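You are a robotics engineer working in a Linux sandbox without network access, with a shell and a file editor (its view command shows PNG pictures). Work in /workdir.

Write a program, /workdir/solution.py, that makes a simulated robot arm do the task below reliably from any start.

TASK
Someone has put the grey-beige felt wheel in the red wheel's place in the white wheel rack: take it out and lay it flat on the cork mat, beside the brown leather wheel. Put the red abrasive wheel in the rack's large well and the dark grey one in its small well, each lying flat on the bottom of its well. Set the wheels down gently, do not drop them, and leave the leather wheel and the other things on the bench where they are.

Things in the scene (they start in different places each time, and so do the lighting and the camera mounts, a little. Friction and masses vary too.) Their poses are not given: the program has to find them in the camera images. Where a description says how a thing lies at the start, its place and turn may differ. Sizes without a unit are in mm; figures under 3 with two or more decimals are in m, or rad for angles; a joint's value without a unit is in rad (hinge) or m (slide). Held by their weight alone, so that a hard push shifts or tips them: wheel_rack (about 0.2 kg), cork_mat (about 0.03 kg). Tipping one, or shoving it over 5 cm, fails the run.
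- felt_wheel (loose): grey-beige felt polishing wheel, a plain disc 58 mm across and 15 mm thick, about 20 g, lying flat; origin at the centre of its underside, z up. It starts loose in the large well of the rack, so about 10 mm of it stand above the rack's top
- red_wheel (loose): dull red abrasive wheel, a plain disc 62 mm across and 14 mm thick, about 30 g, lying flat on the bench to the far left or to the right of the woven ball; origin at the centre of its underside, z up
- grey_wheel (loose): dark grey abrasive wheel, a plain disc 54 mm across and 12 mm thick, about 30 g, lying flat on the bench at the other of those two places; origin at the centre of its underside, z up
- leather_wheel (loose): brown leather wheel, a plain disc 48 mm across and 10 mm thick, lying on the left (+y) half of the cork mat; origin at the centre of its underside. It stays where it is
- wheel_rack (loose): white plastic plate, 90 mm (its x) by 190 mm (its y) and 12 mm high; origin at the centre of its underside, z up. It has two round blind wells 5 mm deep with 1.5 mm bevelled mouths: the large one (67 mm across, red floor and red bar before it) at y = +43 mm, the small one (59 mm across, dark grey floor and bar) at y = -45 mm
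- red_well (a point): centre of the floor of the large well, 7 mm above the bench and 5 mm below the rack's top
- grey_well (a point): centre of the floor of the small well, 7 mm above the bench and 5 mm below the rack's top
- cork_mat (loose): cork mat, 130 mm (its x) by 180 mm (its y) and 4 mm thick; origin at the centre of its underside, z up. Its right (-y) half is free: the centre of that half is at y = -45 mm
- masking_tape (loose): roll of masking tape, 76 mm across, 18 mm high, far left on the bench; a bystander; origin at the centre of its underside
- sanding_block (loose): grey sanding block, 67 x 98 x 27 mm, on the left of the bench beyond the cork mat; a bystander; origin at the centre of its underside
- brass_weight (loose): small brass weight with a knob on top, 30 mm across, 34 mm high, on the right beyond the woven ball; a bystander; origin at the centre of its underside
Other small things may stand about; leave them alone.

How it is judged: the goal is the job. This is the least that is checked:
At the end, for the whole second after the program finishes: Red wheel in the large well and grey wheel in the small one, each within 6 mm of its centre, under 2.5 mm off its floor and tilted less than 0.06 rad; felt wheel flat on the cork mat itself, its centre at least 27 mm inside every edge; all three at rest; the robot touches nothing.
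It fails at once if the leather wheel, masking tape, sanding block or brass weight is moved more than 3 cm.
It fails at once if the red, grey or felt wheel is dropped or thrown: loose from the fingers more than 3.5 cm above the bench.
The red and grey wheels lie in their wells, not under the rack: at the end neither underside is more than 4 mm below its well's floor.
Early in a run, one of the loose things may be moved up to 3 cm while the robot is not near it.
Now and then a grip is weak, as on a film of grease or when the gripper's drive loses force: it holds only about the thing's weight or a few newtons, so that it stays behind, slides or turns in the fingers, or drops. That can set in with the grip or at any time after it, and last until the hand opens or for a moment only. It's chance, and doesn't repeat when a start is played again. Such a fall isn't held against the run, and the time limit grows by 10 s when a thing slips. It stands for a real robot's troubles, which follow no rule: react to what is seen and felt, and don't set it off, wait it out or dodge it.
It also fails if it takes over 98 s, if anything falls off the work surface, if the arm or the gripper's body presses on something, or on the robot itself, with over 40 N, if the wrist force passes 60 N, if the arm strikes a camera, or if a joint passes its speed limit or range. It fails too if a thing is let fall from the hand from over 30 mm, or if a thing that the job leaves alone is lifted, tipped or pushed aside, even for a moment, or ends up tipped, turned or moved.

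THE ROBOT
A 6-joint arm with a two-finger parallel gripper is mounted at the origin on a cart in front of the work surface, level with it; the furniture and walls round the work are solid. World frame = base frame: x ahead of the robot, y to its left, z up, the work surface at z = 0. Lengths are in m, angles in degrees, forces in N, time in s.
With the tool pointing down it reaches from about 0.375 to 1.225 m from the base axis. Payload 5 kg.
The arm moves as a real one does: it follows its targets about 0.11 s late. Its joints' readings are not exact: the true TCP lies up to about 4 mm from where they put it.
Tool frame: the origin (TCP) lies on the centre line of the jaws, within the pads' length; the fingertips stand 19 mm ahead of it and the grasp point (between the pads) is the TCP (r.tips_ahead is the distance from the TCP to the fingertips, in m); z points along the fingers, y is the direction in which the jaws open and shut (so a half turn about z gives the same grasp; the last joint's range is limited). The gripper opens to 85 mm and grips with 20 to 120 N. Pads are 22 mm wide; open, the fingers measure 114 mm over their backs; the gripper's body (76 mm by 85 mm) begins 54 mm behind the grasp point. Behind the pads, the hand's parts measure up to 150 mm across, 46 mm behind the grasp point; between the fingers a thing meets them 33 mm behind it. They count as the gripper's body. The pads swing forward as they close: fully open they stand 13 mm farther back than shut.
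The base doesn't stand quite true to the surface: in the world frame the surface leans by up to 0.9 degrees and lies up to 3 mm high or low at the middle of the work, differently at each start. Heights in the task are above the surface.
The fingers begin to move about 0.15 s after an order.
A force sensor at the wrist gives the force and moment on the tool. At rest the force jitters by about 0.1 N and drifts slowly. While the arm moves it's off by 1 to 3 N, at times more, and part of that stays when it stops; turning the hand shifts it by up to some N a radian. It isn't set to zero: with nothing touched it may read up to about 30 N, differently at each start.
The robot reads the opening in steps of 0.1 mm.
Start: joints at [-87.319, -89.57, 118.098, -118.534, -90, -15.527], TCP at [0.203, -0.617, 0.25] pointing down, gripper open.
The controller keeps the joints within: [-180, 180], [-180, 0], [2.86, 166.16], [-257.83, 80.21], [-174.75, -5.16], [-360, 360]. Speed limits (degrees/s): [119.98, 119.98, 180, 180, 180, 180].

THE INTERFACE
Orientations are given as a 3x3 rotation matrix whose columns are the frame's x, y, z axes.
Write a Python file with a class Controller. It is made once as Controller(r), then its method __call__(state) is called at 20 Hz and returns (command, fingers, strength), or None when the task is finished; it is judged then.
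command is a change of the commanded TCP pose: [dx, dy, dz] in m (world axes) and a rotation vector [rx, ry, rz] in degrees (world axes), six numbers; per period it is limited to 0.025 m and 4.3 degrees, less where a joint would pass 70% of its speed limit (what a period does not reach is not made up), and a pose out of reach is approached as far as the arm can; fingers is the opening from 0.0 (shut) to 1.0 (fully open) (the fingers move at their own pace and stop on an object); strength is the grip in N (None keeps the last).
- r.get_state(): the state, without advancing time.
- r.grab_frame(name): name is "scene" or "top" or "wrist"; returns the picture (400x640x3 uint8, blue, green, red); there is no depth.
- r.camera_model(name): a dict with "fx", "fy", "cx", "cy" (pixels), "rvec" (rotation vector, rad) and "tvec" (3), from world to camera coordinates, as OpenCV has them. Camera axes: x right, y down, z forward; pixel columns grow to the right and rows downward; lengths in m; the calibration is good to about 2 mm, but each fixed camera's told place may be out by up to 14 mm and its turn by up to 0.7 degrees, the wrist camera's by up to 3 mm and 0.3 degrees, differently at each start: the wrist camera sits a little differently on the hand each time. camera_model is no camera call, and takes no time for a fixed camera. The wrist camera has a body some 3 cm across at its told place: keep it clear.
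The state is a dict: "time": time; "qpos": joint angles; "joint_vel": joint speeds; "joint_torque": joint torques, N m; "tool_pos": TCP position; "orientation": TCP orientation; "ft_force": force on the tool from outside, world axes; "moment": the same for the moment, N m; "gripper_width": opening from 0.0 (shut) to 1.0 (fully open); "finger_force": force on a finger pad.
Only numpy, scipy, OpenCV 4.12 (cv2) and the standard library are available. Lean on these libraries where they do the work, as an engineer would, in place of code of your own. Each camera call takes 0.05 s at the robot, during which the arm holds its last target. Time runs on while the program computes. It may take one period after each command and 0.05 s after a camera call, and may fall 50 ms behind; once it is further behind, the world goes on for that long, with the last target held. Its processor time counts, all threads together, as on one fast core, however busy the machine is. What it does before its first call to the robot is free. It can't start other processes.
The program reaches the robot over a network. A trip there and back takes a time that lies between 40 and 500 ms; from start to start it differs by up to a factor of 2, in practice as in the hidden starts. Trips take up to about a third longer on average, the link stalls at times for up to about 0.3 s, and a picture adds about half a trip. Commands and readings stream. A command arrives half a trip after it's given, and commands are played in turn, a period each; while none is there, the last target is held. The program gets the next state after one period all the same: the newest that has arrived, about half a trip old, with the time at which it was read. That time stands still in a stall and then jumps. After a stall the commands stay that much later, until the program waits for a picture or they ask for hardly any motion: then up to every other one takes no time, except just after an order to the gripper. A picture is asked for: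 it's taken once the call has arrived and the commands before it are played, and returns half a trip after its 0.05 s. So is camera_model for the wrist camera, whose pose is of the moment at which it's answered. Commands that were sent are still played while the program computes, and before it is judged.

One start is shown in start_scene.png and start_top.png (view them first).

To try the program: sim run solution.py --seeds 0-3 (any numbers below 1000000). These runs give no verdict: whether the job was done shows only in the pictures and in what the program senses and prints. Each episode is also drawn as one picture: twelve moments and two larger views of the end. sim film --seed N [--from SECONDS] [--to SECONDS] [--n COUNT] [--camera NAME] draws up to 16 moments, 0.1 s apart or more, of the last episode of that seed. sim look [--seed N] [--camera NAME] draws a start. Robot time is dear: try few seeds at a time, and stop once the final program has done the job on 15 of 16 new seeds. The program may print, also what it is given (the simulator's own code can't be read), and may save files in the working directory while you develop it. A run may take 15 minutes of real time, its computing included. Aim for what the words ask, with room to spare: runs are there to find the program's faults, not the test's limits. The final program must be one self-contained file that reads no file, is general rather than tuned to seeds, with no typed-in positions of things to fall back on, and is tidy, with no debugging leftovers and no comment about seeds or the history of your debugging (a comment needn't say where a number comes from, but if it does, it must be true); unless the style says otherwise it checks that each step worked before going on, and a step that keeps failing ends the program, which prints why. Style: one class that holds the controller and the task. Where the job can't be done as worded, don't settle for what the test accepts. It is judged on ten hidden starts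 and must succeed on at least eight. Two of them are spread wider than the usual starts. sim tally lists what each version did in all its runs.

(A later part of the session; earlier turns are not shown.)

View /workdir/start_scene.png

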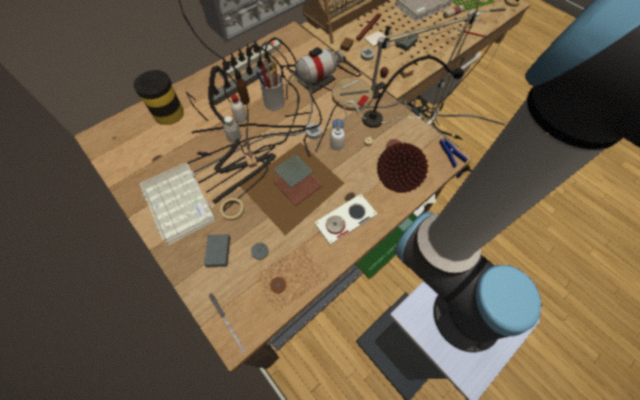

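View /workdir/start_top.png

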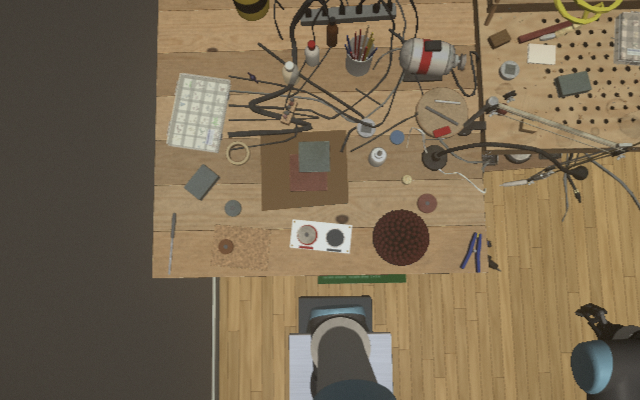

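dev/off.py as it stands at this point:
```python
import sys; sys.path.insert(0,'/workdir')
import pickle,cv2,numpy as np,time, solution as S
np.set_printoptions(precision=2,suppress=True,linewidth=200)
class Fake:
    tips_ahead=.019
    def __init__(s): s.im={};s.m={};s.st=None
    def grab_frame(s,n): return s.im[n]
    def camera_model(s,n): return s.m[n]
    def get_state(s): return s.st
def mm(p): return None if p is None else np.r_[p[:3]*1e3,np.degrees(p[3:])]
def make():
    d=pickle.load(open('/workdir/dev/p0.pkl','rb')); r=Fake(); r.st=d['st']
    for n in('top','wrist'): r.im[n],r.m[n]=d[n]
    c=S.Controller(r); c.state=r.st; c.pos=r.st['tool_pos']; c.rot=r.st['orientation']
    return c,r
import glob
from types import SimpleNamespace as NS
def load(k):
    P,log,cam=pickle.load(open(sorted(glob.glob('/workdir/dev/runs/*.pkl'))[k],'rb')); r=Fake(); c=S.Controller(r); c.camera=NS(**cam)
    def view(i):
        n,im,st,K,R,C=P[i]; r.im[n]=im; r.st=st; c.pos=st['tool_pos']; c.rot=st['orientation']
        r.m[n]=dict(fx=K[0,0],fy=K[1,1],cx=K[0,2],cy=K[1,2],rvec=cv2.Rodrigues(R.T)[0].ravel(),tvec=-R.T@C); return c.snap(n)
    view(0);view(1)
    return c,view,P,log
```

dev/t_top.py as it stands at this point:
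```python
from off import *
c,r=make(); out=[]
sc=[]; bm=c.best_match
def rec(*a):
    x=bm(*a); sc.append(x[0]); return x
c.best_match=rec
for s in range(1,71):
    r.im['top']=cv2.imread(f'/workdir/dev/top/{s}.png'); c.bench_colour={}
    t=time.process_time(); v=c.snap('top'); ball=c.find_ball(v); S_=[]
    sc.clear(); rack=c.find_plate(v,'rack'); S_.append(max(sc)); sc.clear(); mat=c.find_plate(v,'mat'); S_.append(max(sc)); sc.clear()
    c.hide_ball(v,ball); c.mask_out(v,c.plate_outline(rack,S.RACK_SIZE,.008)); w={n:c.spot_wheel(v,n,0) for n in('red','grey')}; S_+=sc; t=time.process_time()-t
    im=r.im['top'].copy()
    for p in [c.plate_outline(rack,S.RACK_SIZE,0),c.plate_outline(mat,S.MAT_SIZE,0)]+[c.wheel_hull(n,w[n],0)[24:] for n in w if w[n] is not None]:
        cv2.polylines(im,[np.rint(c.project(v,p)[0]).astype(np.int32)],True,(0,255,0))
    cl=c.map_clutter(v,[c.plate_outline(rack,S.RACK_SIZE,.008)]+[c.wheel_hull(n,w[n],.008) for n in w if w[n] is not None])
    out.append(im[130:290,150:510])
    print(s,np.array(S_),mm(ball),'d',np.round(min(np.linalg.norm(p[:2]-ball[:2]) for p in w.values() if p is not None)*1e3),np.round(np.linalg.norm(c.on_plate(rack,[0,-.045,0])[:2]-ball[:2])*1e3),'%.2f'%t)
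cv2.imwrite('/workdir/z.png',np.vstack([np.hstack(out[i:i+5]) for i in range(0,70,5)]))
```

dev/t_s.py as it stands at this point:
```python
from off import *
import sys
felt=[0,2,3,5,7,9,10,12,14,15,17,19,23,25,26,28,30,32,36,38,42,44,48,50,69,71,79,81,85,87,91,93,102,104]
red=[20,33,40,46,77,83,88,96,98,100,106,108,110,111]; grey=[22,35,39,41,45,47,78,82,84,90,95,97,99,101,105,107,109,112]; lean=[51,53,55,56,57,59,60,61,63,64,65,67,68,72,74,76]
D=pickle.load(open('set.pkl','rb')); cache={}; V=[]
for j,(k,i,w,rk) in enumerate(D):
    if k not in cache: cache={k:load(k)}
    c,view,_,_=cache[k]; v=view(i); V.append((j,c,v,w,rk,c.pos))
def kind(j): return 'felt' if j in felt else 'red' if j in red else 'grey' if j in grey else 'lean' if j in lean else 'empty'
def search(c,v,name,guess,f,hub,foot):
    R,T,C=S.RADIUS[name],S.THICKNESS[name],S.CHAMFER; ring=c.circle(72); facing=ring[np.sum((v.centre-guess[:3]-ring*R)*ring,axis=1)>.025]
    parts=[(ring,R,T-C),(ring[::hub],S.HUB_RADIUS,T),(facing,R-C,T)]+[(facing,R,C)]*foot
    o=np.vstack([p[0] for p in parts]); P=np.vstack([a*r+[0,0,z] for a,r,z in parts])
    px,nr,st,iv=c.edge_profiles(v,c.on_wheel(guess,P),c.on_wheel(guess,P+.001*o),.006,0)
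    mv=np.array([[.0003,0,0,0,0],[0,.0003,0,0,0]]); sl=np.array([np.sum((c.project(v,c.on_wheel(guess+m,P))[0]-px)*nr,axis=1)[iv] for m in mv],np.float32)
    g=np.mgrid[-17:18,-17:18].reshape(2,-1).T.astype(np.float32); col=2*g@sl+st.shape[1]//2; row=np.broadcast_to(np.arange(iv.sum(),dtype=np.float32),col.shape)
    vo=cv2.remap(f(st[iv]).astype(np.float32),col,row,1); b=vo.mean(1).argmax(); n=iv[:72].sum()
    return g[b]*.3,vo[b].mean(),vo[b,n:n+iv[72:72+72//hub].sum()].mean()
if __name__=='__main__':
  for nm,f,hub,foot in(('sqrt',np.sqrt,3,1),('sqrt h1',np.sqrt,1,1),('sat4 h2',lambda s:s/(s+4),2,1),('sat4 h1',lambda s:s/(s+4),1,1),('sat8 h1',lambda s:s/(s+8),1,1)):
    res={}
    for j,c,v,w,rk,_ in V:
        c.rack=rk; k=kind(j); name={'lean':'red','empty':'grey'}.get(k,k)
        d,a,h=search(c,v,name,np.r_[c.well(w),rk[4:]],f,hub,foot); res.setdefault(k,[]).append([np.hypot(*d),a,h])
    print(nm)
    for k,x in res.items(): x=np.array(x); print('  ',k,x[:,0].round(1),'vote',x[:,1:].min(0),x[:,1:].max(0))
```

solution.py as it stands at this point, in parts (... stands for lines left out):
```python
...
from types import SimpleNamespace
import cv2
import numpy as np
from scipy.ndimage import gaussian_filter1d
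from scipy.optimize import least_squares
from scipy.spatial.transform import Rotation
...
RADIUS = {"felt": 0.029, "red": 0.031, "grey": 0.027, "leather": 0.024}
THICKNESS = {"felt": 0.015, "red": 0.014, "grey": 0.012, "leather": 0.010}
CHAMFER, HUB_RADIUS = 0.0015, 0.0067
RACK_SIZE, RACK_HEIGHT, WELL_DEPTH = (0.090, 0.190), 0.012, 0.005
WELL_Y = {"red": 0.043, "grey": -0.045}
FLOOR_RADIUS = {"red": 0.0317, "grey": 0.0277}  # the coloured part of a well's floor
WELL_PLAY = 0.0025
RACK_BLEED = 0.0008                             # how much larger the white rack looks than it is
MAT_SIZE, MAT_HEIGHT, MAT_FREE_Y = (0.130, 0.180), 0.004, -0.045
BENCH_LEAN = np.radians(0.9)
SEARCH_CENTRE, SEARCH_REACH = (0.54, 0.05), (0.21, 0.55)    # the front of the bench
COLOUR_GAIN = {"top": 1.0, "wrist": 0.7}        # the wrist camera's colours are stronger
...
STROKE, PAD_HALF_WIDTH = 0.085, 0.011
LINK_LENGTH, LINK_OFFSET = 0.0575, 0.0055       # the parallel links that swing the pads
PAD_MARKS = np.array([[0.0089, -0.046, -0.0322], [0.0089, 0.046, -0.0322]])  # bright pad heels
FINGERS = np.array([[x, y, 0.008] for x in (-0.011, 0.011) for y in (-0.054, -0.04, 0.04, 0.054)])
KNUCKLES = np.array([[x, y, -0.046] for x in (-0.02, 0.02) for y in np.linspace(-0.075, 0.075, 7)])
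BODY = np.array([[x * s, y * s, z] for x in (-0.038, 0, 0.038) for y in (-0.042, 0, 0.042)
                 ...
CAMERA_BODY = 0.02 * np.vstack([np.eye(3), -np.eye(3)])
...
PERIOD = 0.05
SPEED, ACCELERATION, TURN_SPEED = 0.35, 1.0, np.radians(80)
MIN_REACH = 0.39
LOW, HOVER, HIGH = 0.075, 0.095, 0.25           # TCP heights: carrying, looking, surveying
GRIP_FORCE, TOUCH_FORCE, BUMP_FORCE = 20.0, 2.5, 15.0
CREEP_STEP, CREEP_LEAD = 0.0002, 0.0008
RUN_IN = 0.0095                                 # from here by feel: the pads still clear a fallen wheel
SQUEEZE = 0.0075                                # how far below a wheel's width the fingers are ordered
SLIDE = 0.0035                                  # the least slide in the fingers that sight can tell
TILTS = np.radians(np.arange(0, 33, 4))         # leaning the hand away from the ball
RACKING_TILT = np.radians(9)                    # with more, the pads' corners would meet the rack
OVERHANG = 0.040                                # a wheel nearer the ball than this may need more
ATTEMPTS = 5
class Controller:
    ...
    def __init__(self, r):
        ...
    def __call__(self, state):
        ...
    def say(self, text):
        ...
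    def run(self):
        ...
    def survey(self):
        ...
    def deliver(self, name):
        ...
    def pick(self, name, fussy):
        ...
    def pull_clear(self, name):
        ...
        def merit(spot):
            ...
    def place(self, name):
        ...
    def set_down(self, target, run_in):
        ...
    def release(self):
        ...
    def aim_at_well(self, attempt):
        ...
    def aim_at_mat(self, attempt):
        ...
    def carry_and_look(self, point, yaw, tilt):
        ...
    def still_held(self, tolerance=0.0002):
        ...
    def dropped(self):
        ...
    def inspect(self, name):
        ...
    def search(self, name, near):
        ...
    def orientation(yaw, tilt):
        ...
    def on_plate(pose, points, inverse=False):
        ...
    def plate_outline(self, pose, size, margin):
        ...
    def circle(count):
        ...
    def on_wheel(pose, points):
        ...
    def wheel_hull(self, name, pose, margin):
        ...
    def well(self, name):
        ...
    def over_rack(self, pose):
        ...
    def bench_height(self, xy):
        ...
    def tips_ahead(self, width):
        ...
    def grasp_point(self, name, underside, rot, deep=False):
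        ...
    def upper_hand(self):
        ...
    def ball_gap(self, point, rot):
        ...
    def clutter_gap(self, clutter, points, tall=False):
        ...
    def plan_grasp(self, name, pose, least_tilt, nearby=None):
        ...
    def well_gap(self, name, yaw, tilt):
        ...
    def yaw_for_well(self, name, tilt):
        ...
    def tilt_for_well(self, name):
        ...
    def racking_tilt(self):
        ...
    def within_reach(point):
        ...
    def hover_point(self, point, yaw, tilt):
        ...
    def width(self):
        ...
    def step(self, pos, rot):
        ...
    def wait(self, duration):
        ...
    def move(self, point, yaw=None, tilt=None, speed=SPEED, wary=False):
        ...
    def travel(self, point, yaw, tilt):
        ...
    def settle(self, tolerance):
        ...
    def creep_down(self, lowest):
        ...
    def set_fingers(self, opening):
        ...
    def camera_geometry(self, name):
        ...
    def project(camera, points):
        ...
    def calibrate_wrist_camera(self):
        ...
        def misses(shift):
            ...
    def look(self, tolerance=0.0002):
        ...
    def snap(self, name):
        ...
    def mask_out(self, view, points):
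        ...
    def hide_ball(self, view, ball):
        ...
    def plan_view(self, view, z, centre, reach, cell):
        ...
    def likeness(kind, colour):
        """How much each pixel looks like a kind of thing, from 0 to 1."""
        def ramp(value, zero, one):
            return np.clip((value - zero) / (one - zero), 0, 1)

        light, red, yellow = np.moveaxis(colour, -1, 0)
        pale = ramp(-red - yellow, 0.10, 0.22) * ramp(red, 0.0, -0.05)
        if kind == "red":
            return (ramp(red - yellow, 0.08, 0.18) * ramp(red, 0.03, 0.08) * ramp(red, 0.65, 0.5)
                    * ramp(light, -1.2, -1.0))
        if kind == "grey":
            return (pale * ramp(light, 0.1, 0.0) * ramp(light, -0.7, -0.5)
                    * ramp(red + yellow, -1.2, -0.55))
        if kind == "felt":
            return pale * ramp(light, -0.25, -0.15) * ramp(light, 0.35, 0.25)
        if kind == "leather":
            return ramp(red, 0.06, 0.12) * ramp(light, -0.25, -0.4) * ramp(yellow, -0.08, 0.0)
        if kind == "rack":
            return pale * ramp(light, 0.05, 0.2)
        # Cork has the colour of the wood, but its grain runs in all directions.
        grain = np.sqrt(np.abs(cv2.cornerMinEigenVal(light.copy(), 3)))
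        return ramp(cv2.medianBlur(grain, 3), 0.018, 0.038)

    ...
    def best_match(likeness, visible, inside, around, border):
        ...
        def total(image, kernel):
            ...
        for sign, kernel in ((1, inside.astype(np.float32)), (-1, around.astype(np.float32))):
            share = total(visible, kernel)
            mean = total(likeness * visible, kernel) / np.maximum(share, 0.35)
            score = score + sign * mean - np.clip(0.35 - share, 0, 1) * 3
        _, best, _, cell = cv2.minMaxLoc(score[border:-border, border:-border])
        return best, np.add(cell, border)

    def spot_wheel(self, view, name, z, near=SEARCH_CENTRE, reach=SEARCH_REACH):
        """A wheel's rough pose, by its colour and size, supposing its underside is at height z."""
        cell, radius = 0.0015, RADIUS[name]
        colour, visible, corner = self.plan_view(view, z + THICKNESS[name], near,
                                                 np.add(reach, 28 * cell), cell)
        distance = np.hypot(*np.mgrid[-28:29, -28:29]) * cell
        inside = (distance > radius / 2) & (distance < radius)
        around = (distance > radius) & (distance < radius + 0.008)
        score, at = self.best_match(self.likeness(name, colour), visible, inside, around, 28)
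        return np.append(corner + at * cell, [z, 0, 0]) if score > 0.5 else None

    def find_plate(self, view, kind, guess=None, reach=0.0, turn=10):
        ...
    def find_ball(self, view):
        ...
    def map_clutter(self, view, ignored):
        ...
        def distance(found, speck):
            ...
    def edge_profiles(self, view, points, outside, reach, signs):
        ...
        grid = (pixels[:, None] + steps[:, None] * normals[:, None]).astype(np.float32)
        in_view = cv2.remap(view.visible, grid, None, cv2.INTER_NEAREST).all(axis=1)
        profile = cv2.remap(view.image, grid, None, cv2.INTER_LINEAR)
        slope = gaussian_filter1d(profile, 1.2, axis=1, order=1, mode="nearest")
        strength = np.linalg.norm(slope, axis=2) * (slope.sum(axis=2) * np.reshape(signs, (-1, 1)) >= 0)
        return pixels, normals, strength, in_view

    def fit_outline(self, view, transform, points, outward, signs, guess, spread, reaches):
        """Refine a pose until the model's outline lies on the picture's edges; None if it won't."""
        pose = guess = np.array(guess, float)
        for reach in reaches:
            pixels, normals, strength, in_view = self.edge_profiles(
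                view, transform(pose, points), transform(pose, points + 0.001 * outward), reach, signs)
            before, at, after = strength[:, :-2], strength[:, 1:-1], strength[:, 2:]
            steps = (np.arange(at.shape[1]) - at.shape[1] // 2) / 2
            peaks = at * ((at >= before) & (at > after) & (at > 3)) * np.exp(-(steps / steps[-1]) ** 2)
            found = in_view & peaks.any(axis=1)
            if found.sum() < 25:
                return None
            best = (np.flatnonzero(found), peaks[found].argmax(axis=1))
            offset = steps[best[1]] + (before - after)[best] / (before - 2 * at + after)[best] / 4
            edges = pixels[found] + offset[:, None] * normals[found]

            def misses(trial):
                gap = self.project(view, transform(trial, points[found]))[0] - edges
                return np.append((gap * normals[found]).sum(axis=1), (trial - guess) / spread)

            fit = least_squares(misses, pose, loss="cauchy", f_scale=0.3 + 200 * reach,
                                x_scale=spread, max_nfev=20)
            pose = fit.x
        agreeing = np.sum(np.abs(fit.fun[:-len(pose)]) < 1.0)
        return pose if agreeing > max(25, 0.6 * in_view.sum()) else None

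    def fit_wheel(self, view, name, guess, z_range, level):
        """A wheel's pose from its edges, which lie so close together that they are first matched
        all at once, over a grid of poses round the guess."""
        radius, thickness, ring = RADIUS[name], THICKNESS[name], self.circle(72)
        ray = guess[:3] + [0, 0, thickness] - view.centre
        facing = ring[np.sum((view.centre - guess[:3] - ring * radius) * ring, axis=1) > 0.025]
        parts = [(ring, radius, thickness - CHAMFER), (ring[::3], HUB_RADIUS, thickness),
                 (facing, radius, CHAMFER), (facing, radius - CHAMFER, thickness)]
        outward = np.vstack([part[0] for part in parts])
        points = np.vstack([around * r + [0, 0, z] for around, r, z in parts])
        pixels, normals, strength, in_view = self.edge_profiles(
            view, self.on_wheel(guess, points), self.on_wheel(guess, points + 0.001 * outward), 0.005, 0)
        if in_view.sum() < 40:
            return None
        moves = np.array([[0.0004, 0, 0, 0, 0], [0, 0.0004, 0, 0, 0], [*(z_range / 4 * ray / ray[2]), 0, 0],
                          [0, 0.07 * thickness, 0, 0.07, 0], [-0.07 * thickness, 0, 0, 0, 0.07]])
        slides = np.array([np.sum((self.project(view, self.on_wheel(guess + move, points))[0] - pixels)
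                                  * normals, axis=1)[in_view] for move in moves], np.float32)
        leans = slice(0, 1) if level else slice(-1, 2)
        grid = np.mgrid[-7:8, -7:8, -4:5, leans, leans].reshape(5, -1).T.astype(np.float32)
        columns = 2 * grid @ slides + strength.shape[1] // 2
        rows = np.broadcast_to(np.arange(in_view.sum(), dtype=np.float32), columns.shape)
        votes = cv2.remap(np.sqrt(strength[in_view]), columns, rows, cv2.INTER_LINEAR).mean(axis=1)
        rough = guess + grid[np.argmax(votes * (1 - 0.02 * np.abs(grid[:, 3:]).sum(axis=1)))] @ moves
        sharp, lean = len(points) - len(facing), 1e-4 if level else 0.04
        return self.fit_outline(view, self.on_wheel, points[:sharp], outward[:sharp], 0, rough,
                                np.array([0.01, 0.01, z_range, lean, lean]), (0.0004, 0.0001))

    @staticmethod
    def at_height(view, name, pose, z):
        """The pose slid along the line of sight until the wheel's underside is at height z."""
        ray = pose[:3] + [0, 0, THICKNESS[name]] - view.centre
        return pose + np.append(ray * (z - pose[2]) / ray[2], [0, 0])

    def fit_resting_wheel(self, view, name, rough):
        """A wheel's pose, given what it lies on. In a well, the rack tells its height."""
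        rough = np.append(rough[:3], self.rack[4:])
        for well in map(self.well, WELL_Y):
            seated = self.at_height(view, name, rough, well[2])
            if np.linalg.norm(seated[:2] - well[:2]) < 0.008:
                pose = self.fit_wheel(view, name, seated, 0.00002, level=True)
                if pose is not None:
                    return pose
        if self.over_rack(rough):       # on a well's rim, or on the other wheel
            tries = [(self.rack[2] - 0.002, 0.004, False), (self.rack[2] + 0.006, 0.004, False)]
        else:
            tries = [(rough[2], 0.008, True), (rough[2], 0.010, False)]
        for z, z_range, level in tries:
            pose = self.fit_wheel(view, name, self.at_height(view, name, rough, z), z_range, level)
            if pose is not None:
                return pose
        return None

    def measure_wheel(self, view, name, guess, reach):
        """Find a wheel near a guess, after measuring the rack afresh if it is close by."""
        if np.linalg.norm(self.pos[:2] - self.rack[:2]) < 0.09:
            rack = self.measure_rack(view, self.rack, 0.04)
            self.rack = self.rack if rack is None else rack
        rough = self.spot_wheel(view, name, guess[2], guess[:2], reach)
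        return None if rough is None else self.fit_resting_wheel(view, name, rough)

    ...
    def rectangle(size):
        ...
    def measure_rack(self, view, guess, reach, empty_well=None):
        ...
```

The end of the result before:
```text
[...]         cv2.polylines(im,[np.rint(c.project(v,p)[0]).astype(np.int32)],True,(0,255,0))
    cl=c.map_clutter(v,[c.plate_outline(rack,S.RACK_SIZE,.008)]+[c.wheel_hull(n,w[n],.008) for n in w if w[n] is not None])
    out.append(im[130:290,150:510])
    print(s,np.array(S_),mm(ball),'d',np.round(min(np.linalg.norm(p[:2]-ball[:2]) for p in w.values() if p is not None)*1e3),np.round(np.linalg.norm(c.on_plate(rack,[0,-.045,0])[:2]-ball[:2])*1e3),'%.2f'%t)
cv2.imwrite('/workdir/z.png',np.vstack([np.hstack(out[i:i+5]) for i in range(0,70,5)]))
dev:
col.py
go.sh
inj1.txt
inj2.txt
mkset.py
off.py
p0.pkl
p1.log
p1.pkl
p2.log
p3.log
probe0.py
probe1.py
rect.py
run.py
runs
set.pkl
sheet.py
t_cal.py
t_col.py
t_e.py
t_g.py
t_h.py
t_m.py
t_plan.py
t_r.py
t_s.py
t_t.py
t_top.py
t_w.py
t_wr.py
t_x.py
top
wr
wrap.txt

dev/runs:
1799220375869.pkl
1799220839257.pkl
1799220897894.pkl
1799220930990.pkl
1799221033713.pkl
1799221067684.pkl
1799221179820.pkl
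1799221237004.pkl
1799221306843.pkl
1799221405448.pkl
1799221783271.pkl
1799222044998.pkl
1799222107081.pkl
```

```bash
cd /workdir/dev && sed -i 's/^    mv=np.array/    if iv.sum()<40: return np.array([99.,0]),0,0\n    mv=np.array/' t_s.py && python t_s.py 2>&1 | tail -60; sed -n 255,260p ../solution.py; sed -n 773,780p ../solution.py
```

```text
/workdir/dev/t_s.py:19: RuntimeWarning: Mean of empty slice.
  return g[b]*.3,vo[b].mean(),vo[b,n:n+iv[72:72+72//hub].sum()].mean()
numpy/_core/_methods.py:144: RuntimeWarning: invalid value encountered in divide
  ret = ret.dtype.type(ret / rcount)
sqrt
   felt [1.9 2.2 2.5 2.5 1.5 1.5 1.8 1.8 1.9 2.4 2.  2.2 1.8 1.8 1.8 1.8 1.9 2.2 1.8 1.8 1.5 1.5 0.7 0.8 1.1 1.1 2.4 2.3 2.2 1.9 1.5 1.5 1.6 1.7] vote [3.05 3.59] [4.43 4.74]
   empty [ 0.9  0.9  0.9  4.9  4.5  1.2  4.5  4.9  1.2  6.1  6.1  6.1  0.9  0.9  6.1  1.2  6.1  6.2  6.2  6.2  6.2  6.4  5.6  5.6  5.8  5.3  0.9  0.9  1.2 99.   1.5] vote [ 0. nan] [3.14  nan]
   red [0.7 0.3 0.  2.1 0.6 1.2 0.  0.7 0.7 2.1 0.6 0.6 0.6 0.7] vote [3.05 1.76] [4.79 3.03]
   grey [0.9 0.3 0.3 0.  0.4 0.4 0.3 0.3 0.4 0.4 0.7 0.8 1.1 1.1 0.4 0.7 0.4 0.7] vote [2.81 1.04] [5.05 2.05]
   lean [3.  3.  2.1 3.6 3.  4.6 4.3 3.  4.6 3.7 3.  4.6 1.8 3.8 3.8 3.9] vote [2.52 0.95] [3.04 1.4 ]
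sqrt h1
   felt [1.9 2.2 2.5 2.5 1.5 1.5 1.9 1.9 1.9 2.4 2.  2.2 1.8 1.8 1.8 1.8 1.9 2.2 1.8 1.8 1.5 1.5 0.6 0.7 1.1 0.8 2.4 2.  1.9 1.9 1.5 1.5 1.6 1.7] vote [3.19 3.61] [4.51 4.73]
   empty [ 0.9  0.9  0.9  4.9  4.5  4.9  4.2  5.2  1.5  6.1  6.1  6.1  1.2  0.9  6.1  1.2  6.1  6.2  6.2  6.2  6.4  6.4  5.6  5.6  5.8  5.3  0.9  0.9  1.2 99.   1.5] vote [ 0. nan] [3.14  nan]
   red [0.6 0.3 0.  1.9 0.6 1.2 0.  0.7 0.4 2.1 0.6 0.6 0.6 0.7] vote [2.84 1.88] [4.33 3.06]
   grey [0.9 0.3 0.3 0.  0.4 0.3 0.3 0.3 0.4 0.4 0.6 1.1 1.1 1.1 0.4 0.7 0.4 0.7] vote [2.42 1.05] [3.89 2.04]
   lean [3.  3.  2.1 3.6 3.  4.6 4.3 3.  4.6 3.7 4.4 4.6 4.3 5.1 5.1 3.9] vote [2.1  0.95] [2.47 1.84]
sat4 h2
   felt [1.9 2.2 2.5 2.2 1.5 1.5 1.8 1.8 1.9 2.  2.  2.2 1.8 1.8 1.8 1.8 1.9 2.2 1.8 1.8 1.5 1.5 0.6 0.7 1.1 1.1 2.2 2.3 2.2 1.9 1.5 1.5 1.6 1.7] vote [0.67 0.76] [0.81 0.85]
   empty [ 5.3  1.5  5.3  5.2  5.2  5.2  1.6  5.2  1.6  6.1  6.1  6.1  5.3  5.3  6.1  1.5  6.1  6.4  6.4  6.4  6.4  6.4  5.4  5.4  5.6  5.1  5.6  5.6  2.8 99.   1.5] vote [ 0. nan] [0.55  nan]
   red [0.3 0.3 0.  1.7 0.6 1.2 0.  0.7 0.4 2.1 0.6 0.6 0.6 0.7] vote [0.57 0.46] [0.78 0.71]
   grey [0.9 0.3 0.3 0.  0.4 0.6 0.3 0.3 0.  0.4 0.6 1.1 0.9 1.3 0.3 0.4 0.4 0.4] vote [0.5  0.22] [0.73 0.48]
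   lean [3.  3.2 2.1 3.7 3.4 2.4 3.7 3.4 4.8 3.7 3.6 4.5 4.4 5.1 5.1 5.1] vote [0.44 0.18] [0.53 0.43]
sat4 h1
   felt [1.9 2.2 2.5 2.2 1.5 1.5 1.8 1.8 1.9 2.4 2.  2.2 1.8 1.8 1.8 1.8 2.2 2.2 1.8 1.8 1.5 1.5 0.6 0.7 1.1 0.8 2.2 2.3 2.2 1.9 1.5 1.5 1.6 1.7] vote [0.69 0.76] [0.82 0.85]
   empty [ 5.3  5.3  5.8  5.3  5.2  5.2  1.6  5.2  1.6  6.1  6.1  6.1  5.3  5.3  6.1  1.5  6.1  6.4  6.4  6.4  6.4  6.4  5.3  5.4  5.5  5.1  5.8  5.6  2.8 99.   1.5] vote [ 0. nan] [0.55  nan]
   red [0.3 0.3 0.  1.7 0.6 1.2 0.  0.7 0.  1.8 0.6 0.6 0.6 0.7] vote [0.57 0.5 ] [0.77 0.71]
   grey [0.9 0.3 0.3 0.3 0.7 0.6 0.3 0.3 0.4 0.4 0.9 1.1 0.9 1.5 0.3 0.4 0.4 0.4] vote [0.47 0.22] [0.69 0.49]
   lean [3.2 3.2 2.1 3.6 3.  5.1 3.7 5.2 4.8 3.7 4.9 4.5 4.4 5.1 5.1 5.1] vote [0.4  0.21] [0.51 0.43]
sat8 h1
   felt [1.9 2.2 2.5 2.5 1.5 1.5 1.8 1.8 1.9 2.4 2.  2.2 1.8 1.8 1.8 1.8 1.9 2.2 1.8 1.8 1.5 1.5 0.6 0.7 1.1 0.8 2.4 2.3 2.2 1.9 1.5 1.5 1.6 1.7] vote [0.54 0.61] [0.7  0.74]
   empty [ 5.8  1.2  1.2  5.2  1.5  1.5  1.6  5.2  1.6  6.1  6.1  6.1  5.3  5.8  6.1  1.5  6.1  6.4  6.4  6.4  6.4  6.4  5.6  5.4  5.8  5.1  1.2  5.6  2.8 99.   1.5] vote [ 0. nan] [0.45  nan]
   red [0.3 0.3 0.  1.7 0.6 1.2 0.  0.7 0.  1.8 0.6 0.6 0.6 0.7] vote [0.43 0.34] [0.64 0.55]
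   grey [0.9 0.3 0.3 0.3 0.4 0.6 0.3 0.3 0.4 0.4 0.9 1.1 0.9 1.3 0.3 0.4 0.4 0.4] vote [0.35 0.12] [0.56 0.34]
   lean [3.  3.  2.1 3.7 3.  4.6 3.7 3.  4.8 3.7 4.9 4.5 4.4 5.1 5.1 5.1] vote [0.3  0.11] [0.37 0.29]
                return
        raise RuntimeError(f"the {name} wheel cannot be set down in its place")

    def set_down(self, target, run_in):
        """Lower the held wheel on to a point, the last `run_in` by feel.

        score = 0
        for sign, kernel in ((1, inside.astype(np.float32)), (-1, around.astype(np.float32))):
            share = total(visible, kernel)
            mean = total(likeness * visible, kernel) / np.maximum(share, 0.35)
            score = score + sign * mean - np.clip(0.35 - share, 0, 1) * 3
        _, best, _, cell = cv2.minMaxLoc(score[border:-border, border:-border])
        return best, np.add(cell, border)
```

```bash
cd /workdir/dev && cat > t_u.py <<'E'
from t_s import *
import inspect,textwrap
src=textwrap.dedent(inspect.getsource(S.Controller.fit_outline)); src2=textwrap.dedent(inspect.getsource(S.Controller.fit_wheel))
for thr,vote,tol in((3,'np.sqrt(strength[in_view])',1.0),(1.5,'np.sqrt(strength[in_view])',1.0),(1.5,'(strength/(strength+4))[in_view]',1.0),(3,'(strength/(strength+4))[in_view]',1.0),(2,'(strength/(strength+4))[in_view]',.6)):
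    ns=dict(vars(S)); exec(src.replace('at > 3',f'at > {thr}').replace('< 1.0',f'< {tol}').replace('return pose if agreeing > max(25, 0.6 * in_view.sum()) else None','self.ag=agreeing/in_view.sum(); return pose'),ns); exec(src2.replace('np.sqrt(strength[in_view])',vote),ns)
    S.Controller.fit_outline=ns['fit_outline']; S.Controller.fit_wheel=ns['fit_wheel']
    res={}
    for j,c,v,w,rk,_ in V:
        c.rack=rk; k=kind(j); name={'lean':'red','empty':w}.get(k,k); c.ag=0
        p=c.fit_wheel(v,name,np.r_[c.well(w),rk[4:]],2e-5,True)
        res.setdefault(k,[]).append([c.ag,99 if p is None else np.hypot(*(p[:2]-c.well(w)[:2]))*1e3])
    print(thr,vote,tol)
    for k,x in res.items():
        x=np.array(x); print('  ',k,(x[:,0]*100).astype(int)); 
        if k in('red','grey','lean'): print('      d',x[:,1].round(1))
E
python t_u.py
```

```text
3 np.sqrt(strength[in_view]) 1.0
   felt [90 94 82 83 96 96 95 97 97 94 93 96 93 95 91 90 90 94 96 94 94 96 97 94 98 98 81 95 95 97 91 92 95 94]
   empty [45 45 46 48 45 49 48 48 48 43 45 44 42 45 44 44 38 39 40 40 40 41 41 42 44 41 46 44 50  0 49]
   red [78 94 92 71 79 96 90 92 49 76 93 93 94 93]
      d [0.4 0.4 0.2 1.7 0.4 1.1 0.  0.7 1.  1.6 0.6 0.7 0.5 0.7]
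   grey [84 71 70 76 85 68 67 81 84 80 58 77 63 88 65 80 82 80]
      d [1.  0.3 0.2 0.2 0.5 0.8 0.3 0.4 0.5 0.3 0.6 0.9 0.7 1.  0.4 0.6 0.5 0.6]
   lean [47 48 38 46 51 37 47 48 37 40 49 41 40 44 46 24]
      d [2.6 2.7 2.3 3.1 2.8 2.3 2.5 2.9 2.3 2.4 2.9 2.4 2.1 3.5 3.6 1.4]
1.5 np.sqrt(strength[in_view]) 1.0
   felt [90 94 82 83 96 96 95 97 97 94 93 96 93 95 91 90 90 94 96 94 94 96 97 94 98 98 81 95 95 97 92 93 95 94]
   empty [45 45 46 48 44 48 48 48 47 43 48 45 42 45 44 43 38 39 38 41 40 37 41 41 44 41 47 44 50  0 50]
   red [78 94 92 71 79 96 90 95 50 76 93 93 94 93]
      d [0.4 0.4 0.2 1.7 0.4 1.1 0.  0.7 1.  1.6 0.6 0.7 0.5 0.7]
   grey [88 81 76 81 87 70 72 86 86 89 67 85 66 94 73 84 86 84]
      d [0.9 0.3 0.2 0.2 0.5 0.8 0.3 0.4 0.5 0.3 0.7 0.9 0.7 1.  0.4 0.6 0.5 0.6]
   lean [60 60 56 61 63 52 63 59 56 59 60 49 55 52 57 34]
      d [2.9 2.9 2.3 3.3 2.9 2.1 2.5 2.6 2.3 2.5 2.5 2.4 2.  3.5 3.6 1.4]
1.5 (strength/(strength+4))[in_view] 1.0
   felt [90 94 82 83 96 96 95 97 97 94 93 96 93 95 91 90 90 94 96 95 94 96 97 94 98 98 81 95 95 97 92 93 95 94]
   empty [45 45 45 46 44 50 45 48 48 44 45 44 33 46 43 40 42 41 41 42 43 41 43 43 43 42 42 44 43  0 50]
   red [78 94 92 70 80 95 90 95 50 76 93 93 95 93]
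      d [0.5 0.4 0.2 1.6 0.4 1.1 0.  0.7 1.  1.6 0.6 0.7 0.5 0.7]
   grey [88 81 76 81 87 69 72 86 86 89 68 85 66 94 74 84 85 84]
      d [0.9 0.3 0.2 0.2 0.5 0.7 0.3 0.4 0.4 0.3 0.7 0.9 0.7 1.  0.4 0.6 0.5 0.5]
   lean [60 60 56 62 60 64 63 59 54 59 64 48 59 54 57 35]
      d [2.9 2.9 2.3 3.3 2.3 2.2 3.2 2.6 2.6 3.2 2.9 2.4 2.8 3.5 3.6 2.7]
3 (strength/(strength+4))[in_view] 1.0
   felt [90 94 82 83 96 96 95 97 97 94 93 96 93 95 91 90 90 94 96 95 94 96 97 94 98 98 81 95 95 97 91 92 95 94]
   empty [45 45 45 47 45 50 49 49 48 44 44 45 33 46 43 40 41 43 40 42 42 42 43 41 42 42 36 44 52  0 49]
   red [78 94 92 70 80 95 90 91 49 76 93 93 95 93]
      d [0.5 0.4 0.2 1.6 0.4 1.1 0.  0.7 1.  1.6 0.6 0.7 0.5 0.7]
   grey [84 71 70 76 85 67 67 81 83 80 58 77 63 88 65 80 82 80]
      d [1.  0.3 0.2 0.2 0.5 0.8 0.3 0.4 0.4 0.3 0.6 0.9 0.7 1.  0.4 0.6 0.5 0.5]
   lean [47 48 38 46 44 36 44 48 42 45 49 39 45 46 46 28]
      d [2.6 2.7 2.3 3.1 2.3 2.4 3.1 2.9 2.4 3.  3.  2.4 3.2 3.5 3.6 2.7]
2 (strength/(strength+4))[in_view] 0.6
   felt [77 80 69 69 93 83 89 90 80 83 87 84 87 87 83 82 77 82 91 90 89 93 80 90 82 77 70 82 91 84 82 84 86 87]
   empty [29 28 31 28 29 31 26 27 31 36 33 35 24 32 33 36 32 33 32 35 35 34 36 36 35 36 32 34 30  0 30]
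   red [72 86 90 60 71 79 88 89 35 60 91 91 81 91]
      d [0.5 0.4 0.2 1.6 0.4 1.1 0.  0.7 0.9 1.6 0.6 0.7 0.5 0.7]
   grey [73 71 61 63 79 64 66 73 74 72 58 74 56 82 61 73 72 71]
      d [1.  0.3 0.2 0.2 0.5 0.7 0.3 0.4 0.4 0.3 0.6 0.9 0.7 1.  0.4 0.6 0.5 0.5]
   lean [38 38 32 38 45 25 35 42 26 36 39 30 45 37 42 21]
      d [2.6 2.8 2.3 3.2 2.3 2.3 3.  2.9 2.3 3.3 2.9 2.4 2.7 3.6 3.5 2.7]
```

```bash
cd /workdir/dev && cat > t_v.py <<'E'
from t_s import *
tiles=[]
for j in (96,98,100,97,99,101,51,53):
    _,c,v,w,rk,pos=V[j]; c.rack=rk; name='red' if w=='red' else 'grey'
    p=np.r_[c.well(w),rk[4:]]; print(j,D[j][:3],mm(rk),pos)
    px=c.project(v,c.well(w)+c.circle(12)*.042)[0]; a=np.maximum(px.min(0).astype(int)-10,0); b=px.max(0).astype(int)+5
    t=cv2.resize(v.image[a[1]:b[1],a[0]:b[0]].astype(np.uint8),None,fx=3,fy=3,interpolation=cv2.INTER_CUBIC)
    R,T=S.RADIUS[name],S.THICKNESS[name]
    for r,z in((R,T-.0015),(.0067,T)):
        for q in c.project(v,c.on_wheel(p,c.circle(36)*r+[0,0,z]))[0]: cv2.circle(t,tuple(((q-a+.5)*3-.5).astype(int).tolist()),1,(0,255,0),-1)
    tiles.append(cv2.resize(t,(440,440)))
cv2.imwrite('../z.png',np.vstack([np.hstack(tiles[:4]),np.hstack(tiles[4:])]))
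E
python t_v.py
```

View /workdir/z.png

```text
96 (11, 16, 'red') [429.57  17.91  10.37  12.34  -0.48   1.09] [0.42 0.06 0.1 ]
98 (11, 17, 'red') [428.14  17.47  10.63  12.31  -0.5    1.09] [0.42 0.06 0.25]
100 (11, 19, 'red') [428.72  20.39  10.16  12.32  -0.48   1.09] [0.42 0.06 0.25]
97 (11, 16, 'grey') [429.57  17.91  10.37  12.34  -0.48   1.09] [0.42 0.06 0.1 ]
99 (11, 17, 'grey') [428.14  17.47  10.63  12.31  -0.5    1.09] [0.42 0.06 0.25]
101 (11, 19, 'grey') [428.72  20.39  10.16  12.32  -0.48   1.09] [0.42 0.06 0.25]
51 (7, 12, 'red') [454.81  -0.31  13.24 -11.1   -0.71   0.06] [0.46 0.04 0.1 ]
53 (7, 13, 'red') [454.86  -0.36  13.34 -11.07  -0.75   0.07] [0.46 0.03 0.09]
```

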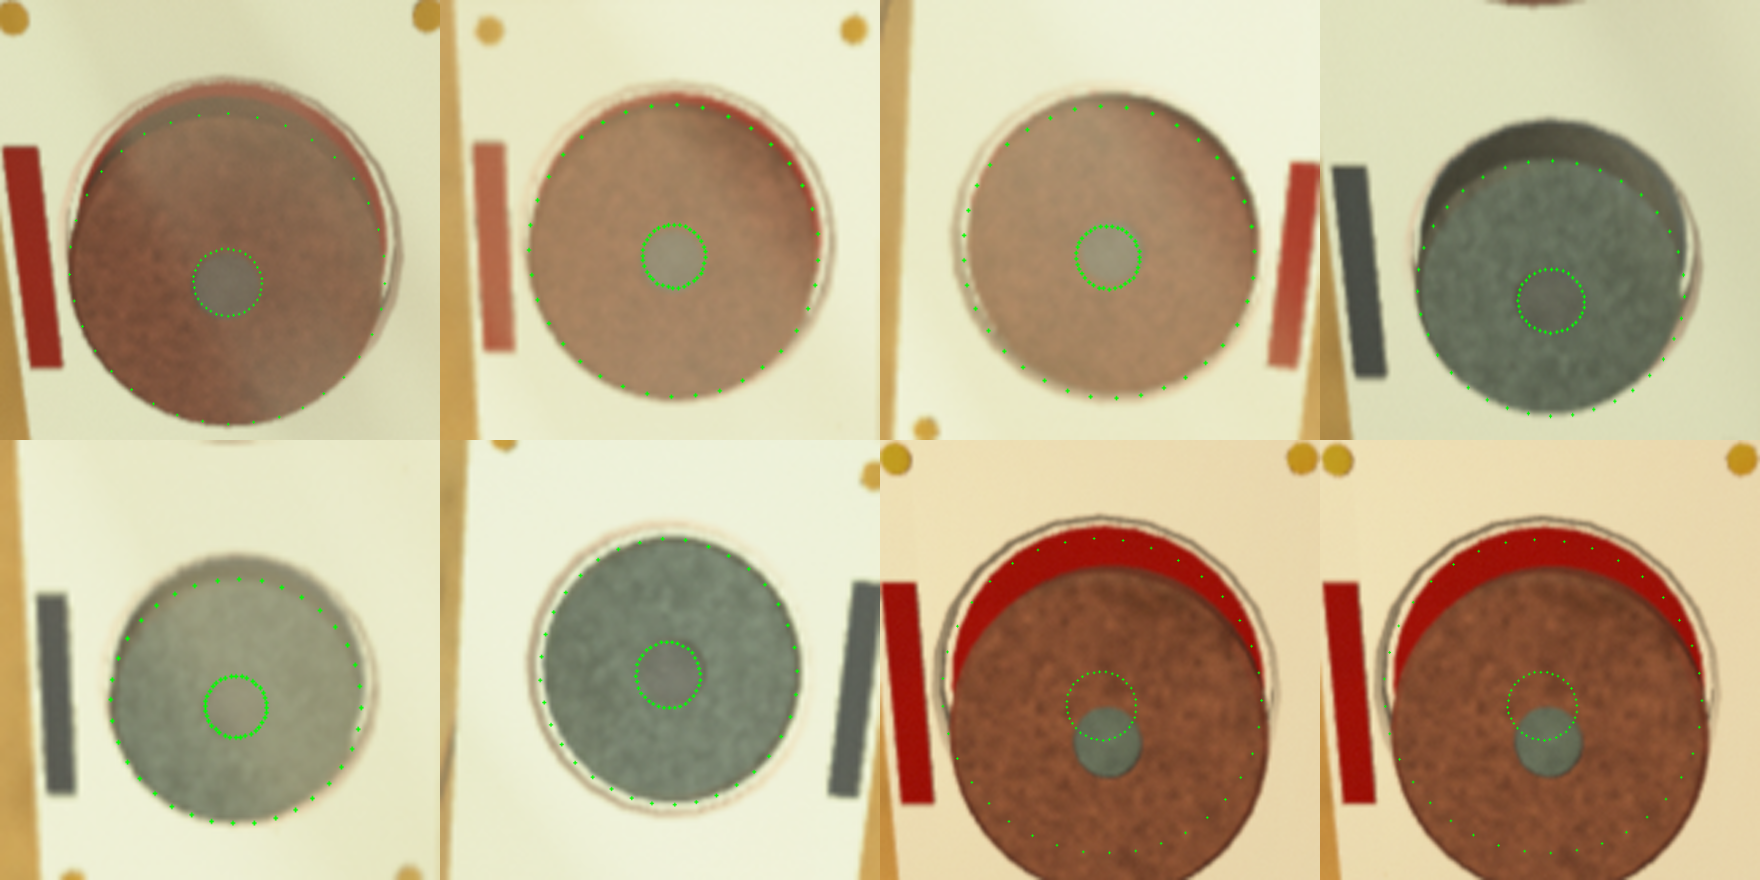

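```bash
cd /workdir && cp solution.py dev/v3.py && python - <<'E'
s=open('solution.py').read()
def rep(a,b):
    global s
    assert s.count(a)==1,a
    s=s.replace(a,b)
rep("ramp(red, 0.03, 0.08) * ramp(red, 0.65, 0.5)","ramp(red, -0.08, -0.02) * ramp(red, 0.65, 0.5)")
rep('''        # Cork has the colour''','''        if kind == "edge":
            return ramp(cv2.morphologyEx(colour, cv2.MORPH_GRADIENT, np.ones((3, 3))).sum(axis=2), 0.1, 0.25)
        # Cork has the colour''')
rep('''    def spot_wheel(self, view, name, z, near=SEARCH_CENTRE, reach=SEARCH_REACH):
        """A wheel's rough pose, by its colour and size, supposing its underside is at height z."""
''','''    def spot_wheel(self, view, name, z, near=SEARCH_CENTRE, reach=SEARCH_REACH, by_rim=False):
        """A wheel's rough pose, by its size and its colour or rim, if its underside is at height z."""
''')
rep('''        inside = (distance > radius / 2) & (distance < radius)
        around = (distance > radius) & (distance < radius + 0.008)
        score, at = self.best_match(self.likeness(name, colour), visible, inside, around, 28)
''','''        if by_rim:
            kind, inside = "edge", np.abs(distance - radius) < cell / 2
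            around = (distance > radius / 2) & (distance < radius - 0.005)
        else:
            kind, inside = name, (distance > radius / 2) & (distance < radius)
            around = (distance > radius) & (distance < radius + 0.008)
        score, at = self.best_match(self.likeness(kind, colour), visible, inside, around, 28)
''')
rep("0.6 * in_view.sum()","0.55 * in_view.sum()")
rep('''    def fit_resting_wheel(self, view, name, rough):
        """A wheel's pose, given what it lies on. In a well, the rack tells its height."""
        rough = np.append(rough[:3], self.rack[4:])
        for well in map(self.well, WELL_Y):
            seated = self.at_height(view, name, rough, well[2])
            if np.linalg.norm(seated[:2] - well[:2]) < 0.008:
                pose = self.fit_wheel(view, name, seated, 0.00002, level=True)
                if pose is not None:
                    return pose
''','''    def fit_seated_wheel(self, view, name, rough):
        """A wheel's pose if it lies flat in a well near a rough pose; the rack tells its height."""
        for well in map(self.well, WELL_Y):
            seen = self.at_height(view, name, rough, well[2])[:3]
            if np.linalg.norm(seen - well) < 0.008:
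                for start in (seen, well) if name == "felt" else (well, seen):
                    pose = self.fit_wheel(view, name, np.append(start, self.rack[4:]), 0.00002, level=True)
                    if pose is not None:
                        return pose
        return None

    def fit_resting_wheel(self, view, name, rough):
        """A wheel's pose, given what it may lie on."""
        rough = np.append(rough[:3], self.rack[4:])
        pose = self.fit_seated_wheel(view, name, rough)
        if pose is not None:
            return pose
''')
rep('''        return None if rough is None else self.fit_resting_wheel(view, name, rough)
''','''        if rough is None:               # glare can hide a wheel's colour, but not its edges
            if self.over_rack(guess):
                return self.fit_seated_wheel(view, name, guess)
            rough = self.spot_wheel(view, name, guess[2], guess[:2], 0.033, by_rim=True)
        return None if rough is None else self.fit_resting_wheel(view, name, rough)
''')
open('solution.py','w').write(s)
E
cd dev && cat > t_y.py <<'E'
from t_s import *
res={}
for j,c,v,w,rk,pos in V:
    c.rack=rk; c.pos=pos; k=kind(j); name={'lean':'red','empty':w}.get(k,k)
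    p=c.measure_wheel(v,name,np.r_[c.well(w),0,0],.06)
    e=None if p is None else p[:3]-c.well(w)
    res.setdefault(k,[]).append('-' if p is None else '%.1f/%.1f'%(np.hypot(*e[:2])*1e3,e[2]*1e3))
for k in res: print(k,' '.join(res[k]))
# bench views: colour vs rim
for k in range(1,13):
    c,view,P,log=load(k); c.rack=c.measure_rack(view(1),c.find_plate(view(0),'rack'),.07)
    sc=[]; bm=c.best_match
    def rec(*a):
        x=bm(*a); sc.append(x[0]); return x
    c.best_match=rec
    for i in range(2,len(P)):
        st=P[i][2]; p=st['tool_pos']
        if P[i][0]!='wrist' or st['finger_force']>1 or np.linalg.norm(p[:2]-c.rack[:2])<.09 or p[2]<.08: continue
        v=view(i); o=[]
        for n in('felt','red','grey'):
            sc.clear(); a=c.spot_wheel(v,n,0.002,p[:2],.04); b=c.spot_wheel(v,n,0.002,p[:2],.033,True)
            if a is not None: o.append('%s col %.2f rim %.2f d %s'%(n,*sc,None if b is None else round(np.linalg.norm(a-b)*1e3,1)))
        # empty places
        sc.clear(); c.spot_wheel(v,'red',0,p[:2]+[.09,0],.033,True)
        print(k,i,o,'empty %.2f'%sc[0])
E
python t_y.py
```

```bash
cd /workdir/dev && cat > t_top.py <<'E'
from off import *
import v3
c,r=make(); c0=v3.Controller(r); c0.state=c.state
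R=[]
for s in range(1,72):
    r.im['top']=cv2.imread(f'/workdir/dev/top/{s}.png'); c.bench_colour={}
    v=c.snap('top'); ball=c.find_ball(v); rack=c.find_plate(v,'rack')
    c.hide_ball(v,ball); c.mask_out(v,c.plate_outline(rack,S.RACK_SIZE,.008))
    a=c.spot_wheel(v,'red',0); b=c0.spot_wheel(v,'red',0)
    sc=[]; bm=S.Controller.best_match
    c.best_match=lambda *x:(sc.append(bm(*x)[0]),bm(*x))[1]
    c.spot_wheel(v,'red',0); c.mask_out(v,c.wheel_hull('red',a,.003)); c.spot_wheel(v,'red',0); del c.best_match
    R.append([np.linalg.norm(a-b)*1e3,*sc])
R=np.array(R); print(R.min(0),R.max(0))
E
python t_top.py
```

```text
felt 1.9/0.0 2.1/0.0 2.4/0.0 2.3/0.0 1.7/-0.0 1.7/-0.0 1.9/0.0 1.8/0.0 1.9/-0.0 2.3/-0.0 2.3/-0.0 2.3/0.0 1.9/0.0 1.8/0.0 1.8/0.0 1.8/0.0 2.0/0.0 2.0/0.0 1.9/0.0 1.8/0.0 1.5/-0.0 1.5/-0.0 0.6/0.0 0.8/0.0 1.1/0.0 1.1/0.0 2.2/0.0 2.1/0.0 2.1/0.0 2.0/0.0 1.7/0.0 1.7/0.0 1.7/0.0 1.8/0.0
empty - - - - - - - - - - - - - - - - - - - - - - - - - - - - 5.8/-2.7 - -
red 0.5/0.0 0.4/-0.0 0.2/-0.0 1.7/0.0 0.4/0.0 1.1/-0.0 0.0/-0.0 0.7/-0.0 2.0/9.9 1.5/0.0 0.6/-0.0 0.7/-0.0 0.5/-0.0 0.7/-0.0
grey 1.0/0.0 0.3/0.0 0.2/0.0 0.2/-0.0 0.5/0.0 0.7/0.0 0.3/0.0 0.4/0.0 0.5/0.0 0.3/0.0 0.7/0.0 0.9/-0.0 0.7/0.0 1.0/0.0 0.4/0.0 0.6/0.0 0.5/0.0 0.6/0.0
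lean 7.6/3.3 7.6/3.3 8.0/3.1 7.1/3.6 8.1/3.4 8.5/3.2 7.5/3.8 8.5/3.5 8.9/3.4 8.0/3.9 9.0/3.5 9.3/3.5 8.3/3.8 7.2/0.0 7.1/0.0 5.8/2.7
2 14 ['felt col 0.95 rim 0.95 d 2.1'] empty 0.26
2 15 ['felt col 0.95 rim 0.94 d 2.1'] empty 0.31
2 19 ['felt col 0.95 rim 0.94 d 0.7'] empty 0.20
2 20 ['red col 0.94 rim 0.85 d 1.1'] empty 0.37
2 25 ['grey col 0.87 rim 0.69 d 1.1'] empty 0.52
4 6 ['felt col 0.95 rim 0.93 d 0.7'] empty 0.20
4 7 ['red col 0.94 rim 0.84 d 2.1'] empty 0.33
4 10 ['red col 0.94 rim 0.83 d 2.1'] empty 0.35
4 11 ['red col 0.97 rim 0.82 d 2.1'] empty 0.35
4 16 ['grey col 0.90 rim 0.87 d 1.1'] empty 0.21
4 19 ['grey col 0.90 rim 0.81 d 0.7'] empty 0.30
5 6 ['felt col 0.96 rim 0.91 d 2.2'] empty 0.21
5 7 ['grey col 0.93 rim 0.82 d 0.7'] empty 0.44
5 12 ['red col 0.95 rim 0.81 d 0.7'] empty 0.26
6 6 ['felt col 0.89 rim 0.92 d 1.4'] empty 0.35
6 7 [] empty 0.45
6 8 [] empty 0.45
6 9 [] empty 0.34
6 10 ['grey col 0.94 rim 0.84 d 1.1'] empty 0.23
6 16 ['red col 0.93 rim 0.80 d 0.7'] empty 0.33
7 7 ['felt col 0.96 rim 0.92 d 0.7'] empty 0.22
7 8 ['red col 0.88 rim 0.79 d 1.1'] empty 0.44
8 7 ['felt col 0.91 rim 0.92 d 0.7'] empty 0.40
8 8 ['red col 0.92 rim 0.78 d 0.7'] empty 0.36
8 18 [] empty 0.39
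8 19 [] empty 0.39
8 20 [] empty 0.31
8 22 ['grey col 0.96 rim 0.98 d 1.4'] empty 0.21
8 23 ['grey col 0.98 rim 0.85 d 1.1'] empty 0.24
9 6 ['felt col 0.85 rim 0.92 d 1.1'] empty 0.32
9 7 ['grey col 0.90 rim 0.81 d 1.1'] empty 0.23
9 12 ['red col 0.90 rim 0.83 d 1.1'] empty 0.40
10 6 ['felt col 0.95 rim 0.93 d 2.2'] empty 0.40
10 7 ['red col 0.95 rim 0.85 d 1.1'] empty 0.26
10 13 ['grey col 0.94 rim 0.85 d 1.1'] empty 0.45
11 6 ['felt col 0.96 rim 0.97 d 1.1'] empty 0.17
11 7 ['grey col 0.91 rim 0.96 d 1.1'] empty 0.53
11 12 ['red col 0.91 rim 0.98 d 0.7'] empty 0.22
12 6 ['felt col 0.94 rim 0.96 d 1.1'] empty 0.17
12 7 ['grey col 0.95 rim 0.91 d 0.7'] empty 0.33
12 12 ['red col 0.85 rim 0.74 d 2.5'] empty 0.33
```

```text
[0.   0.84 0.37] [1.5  0.94 0.53]
```

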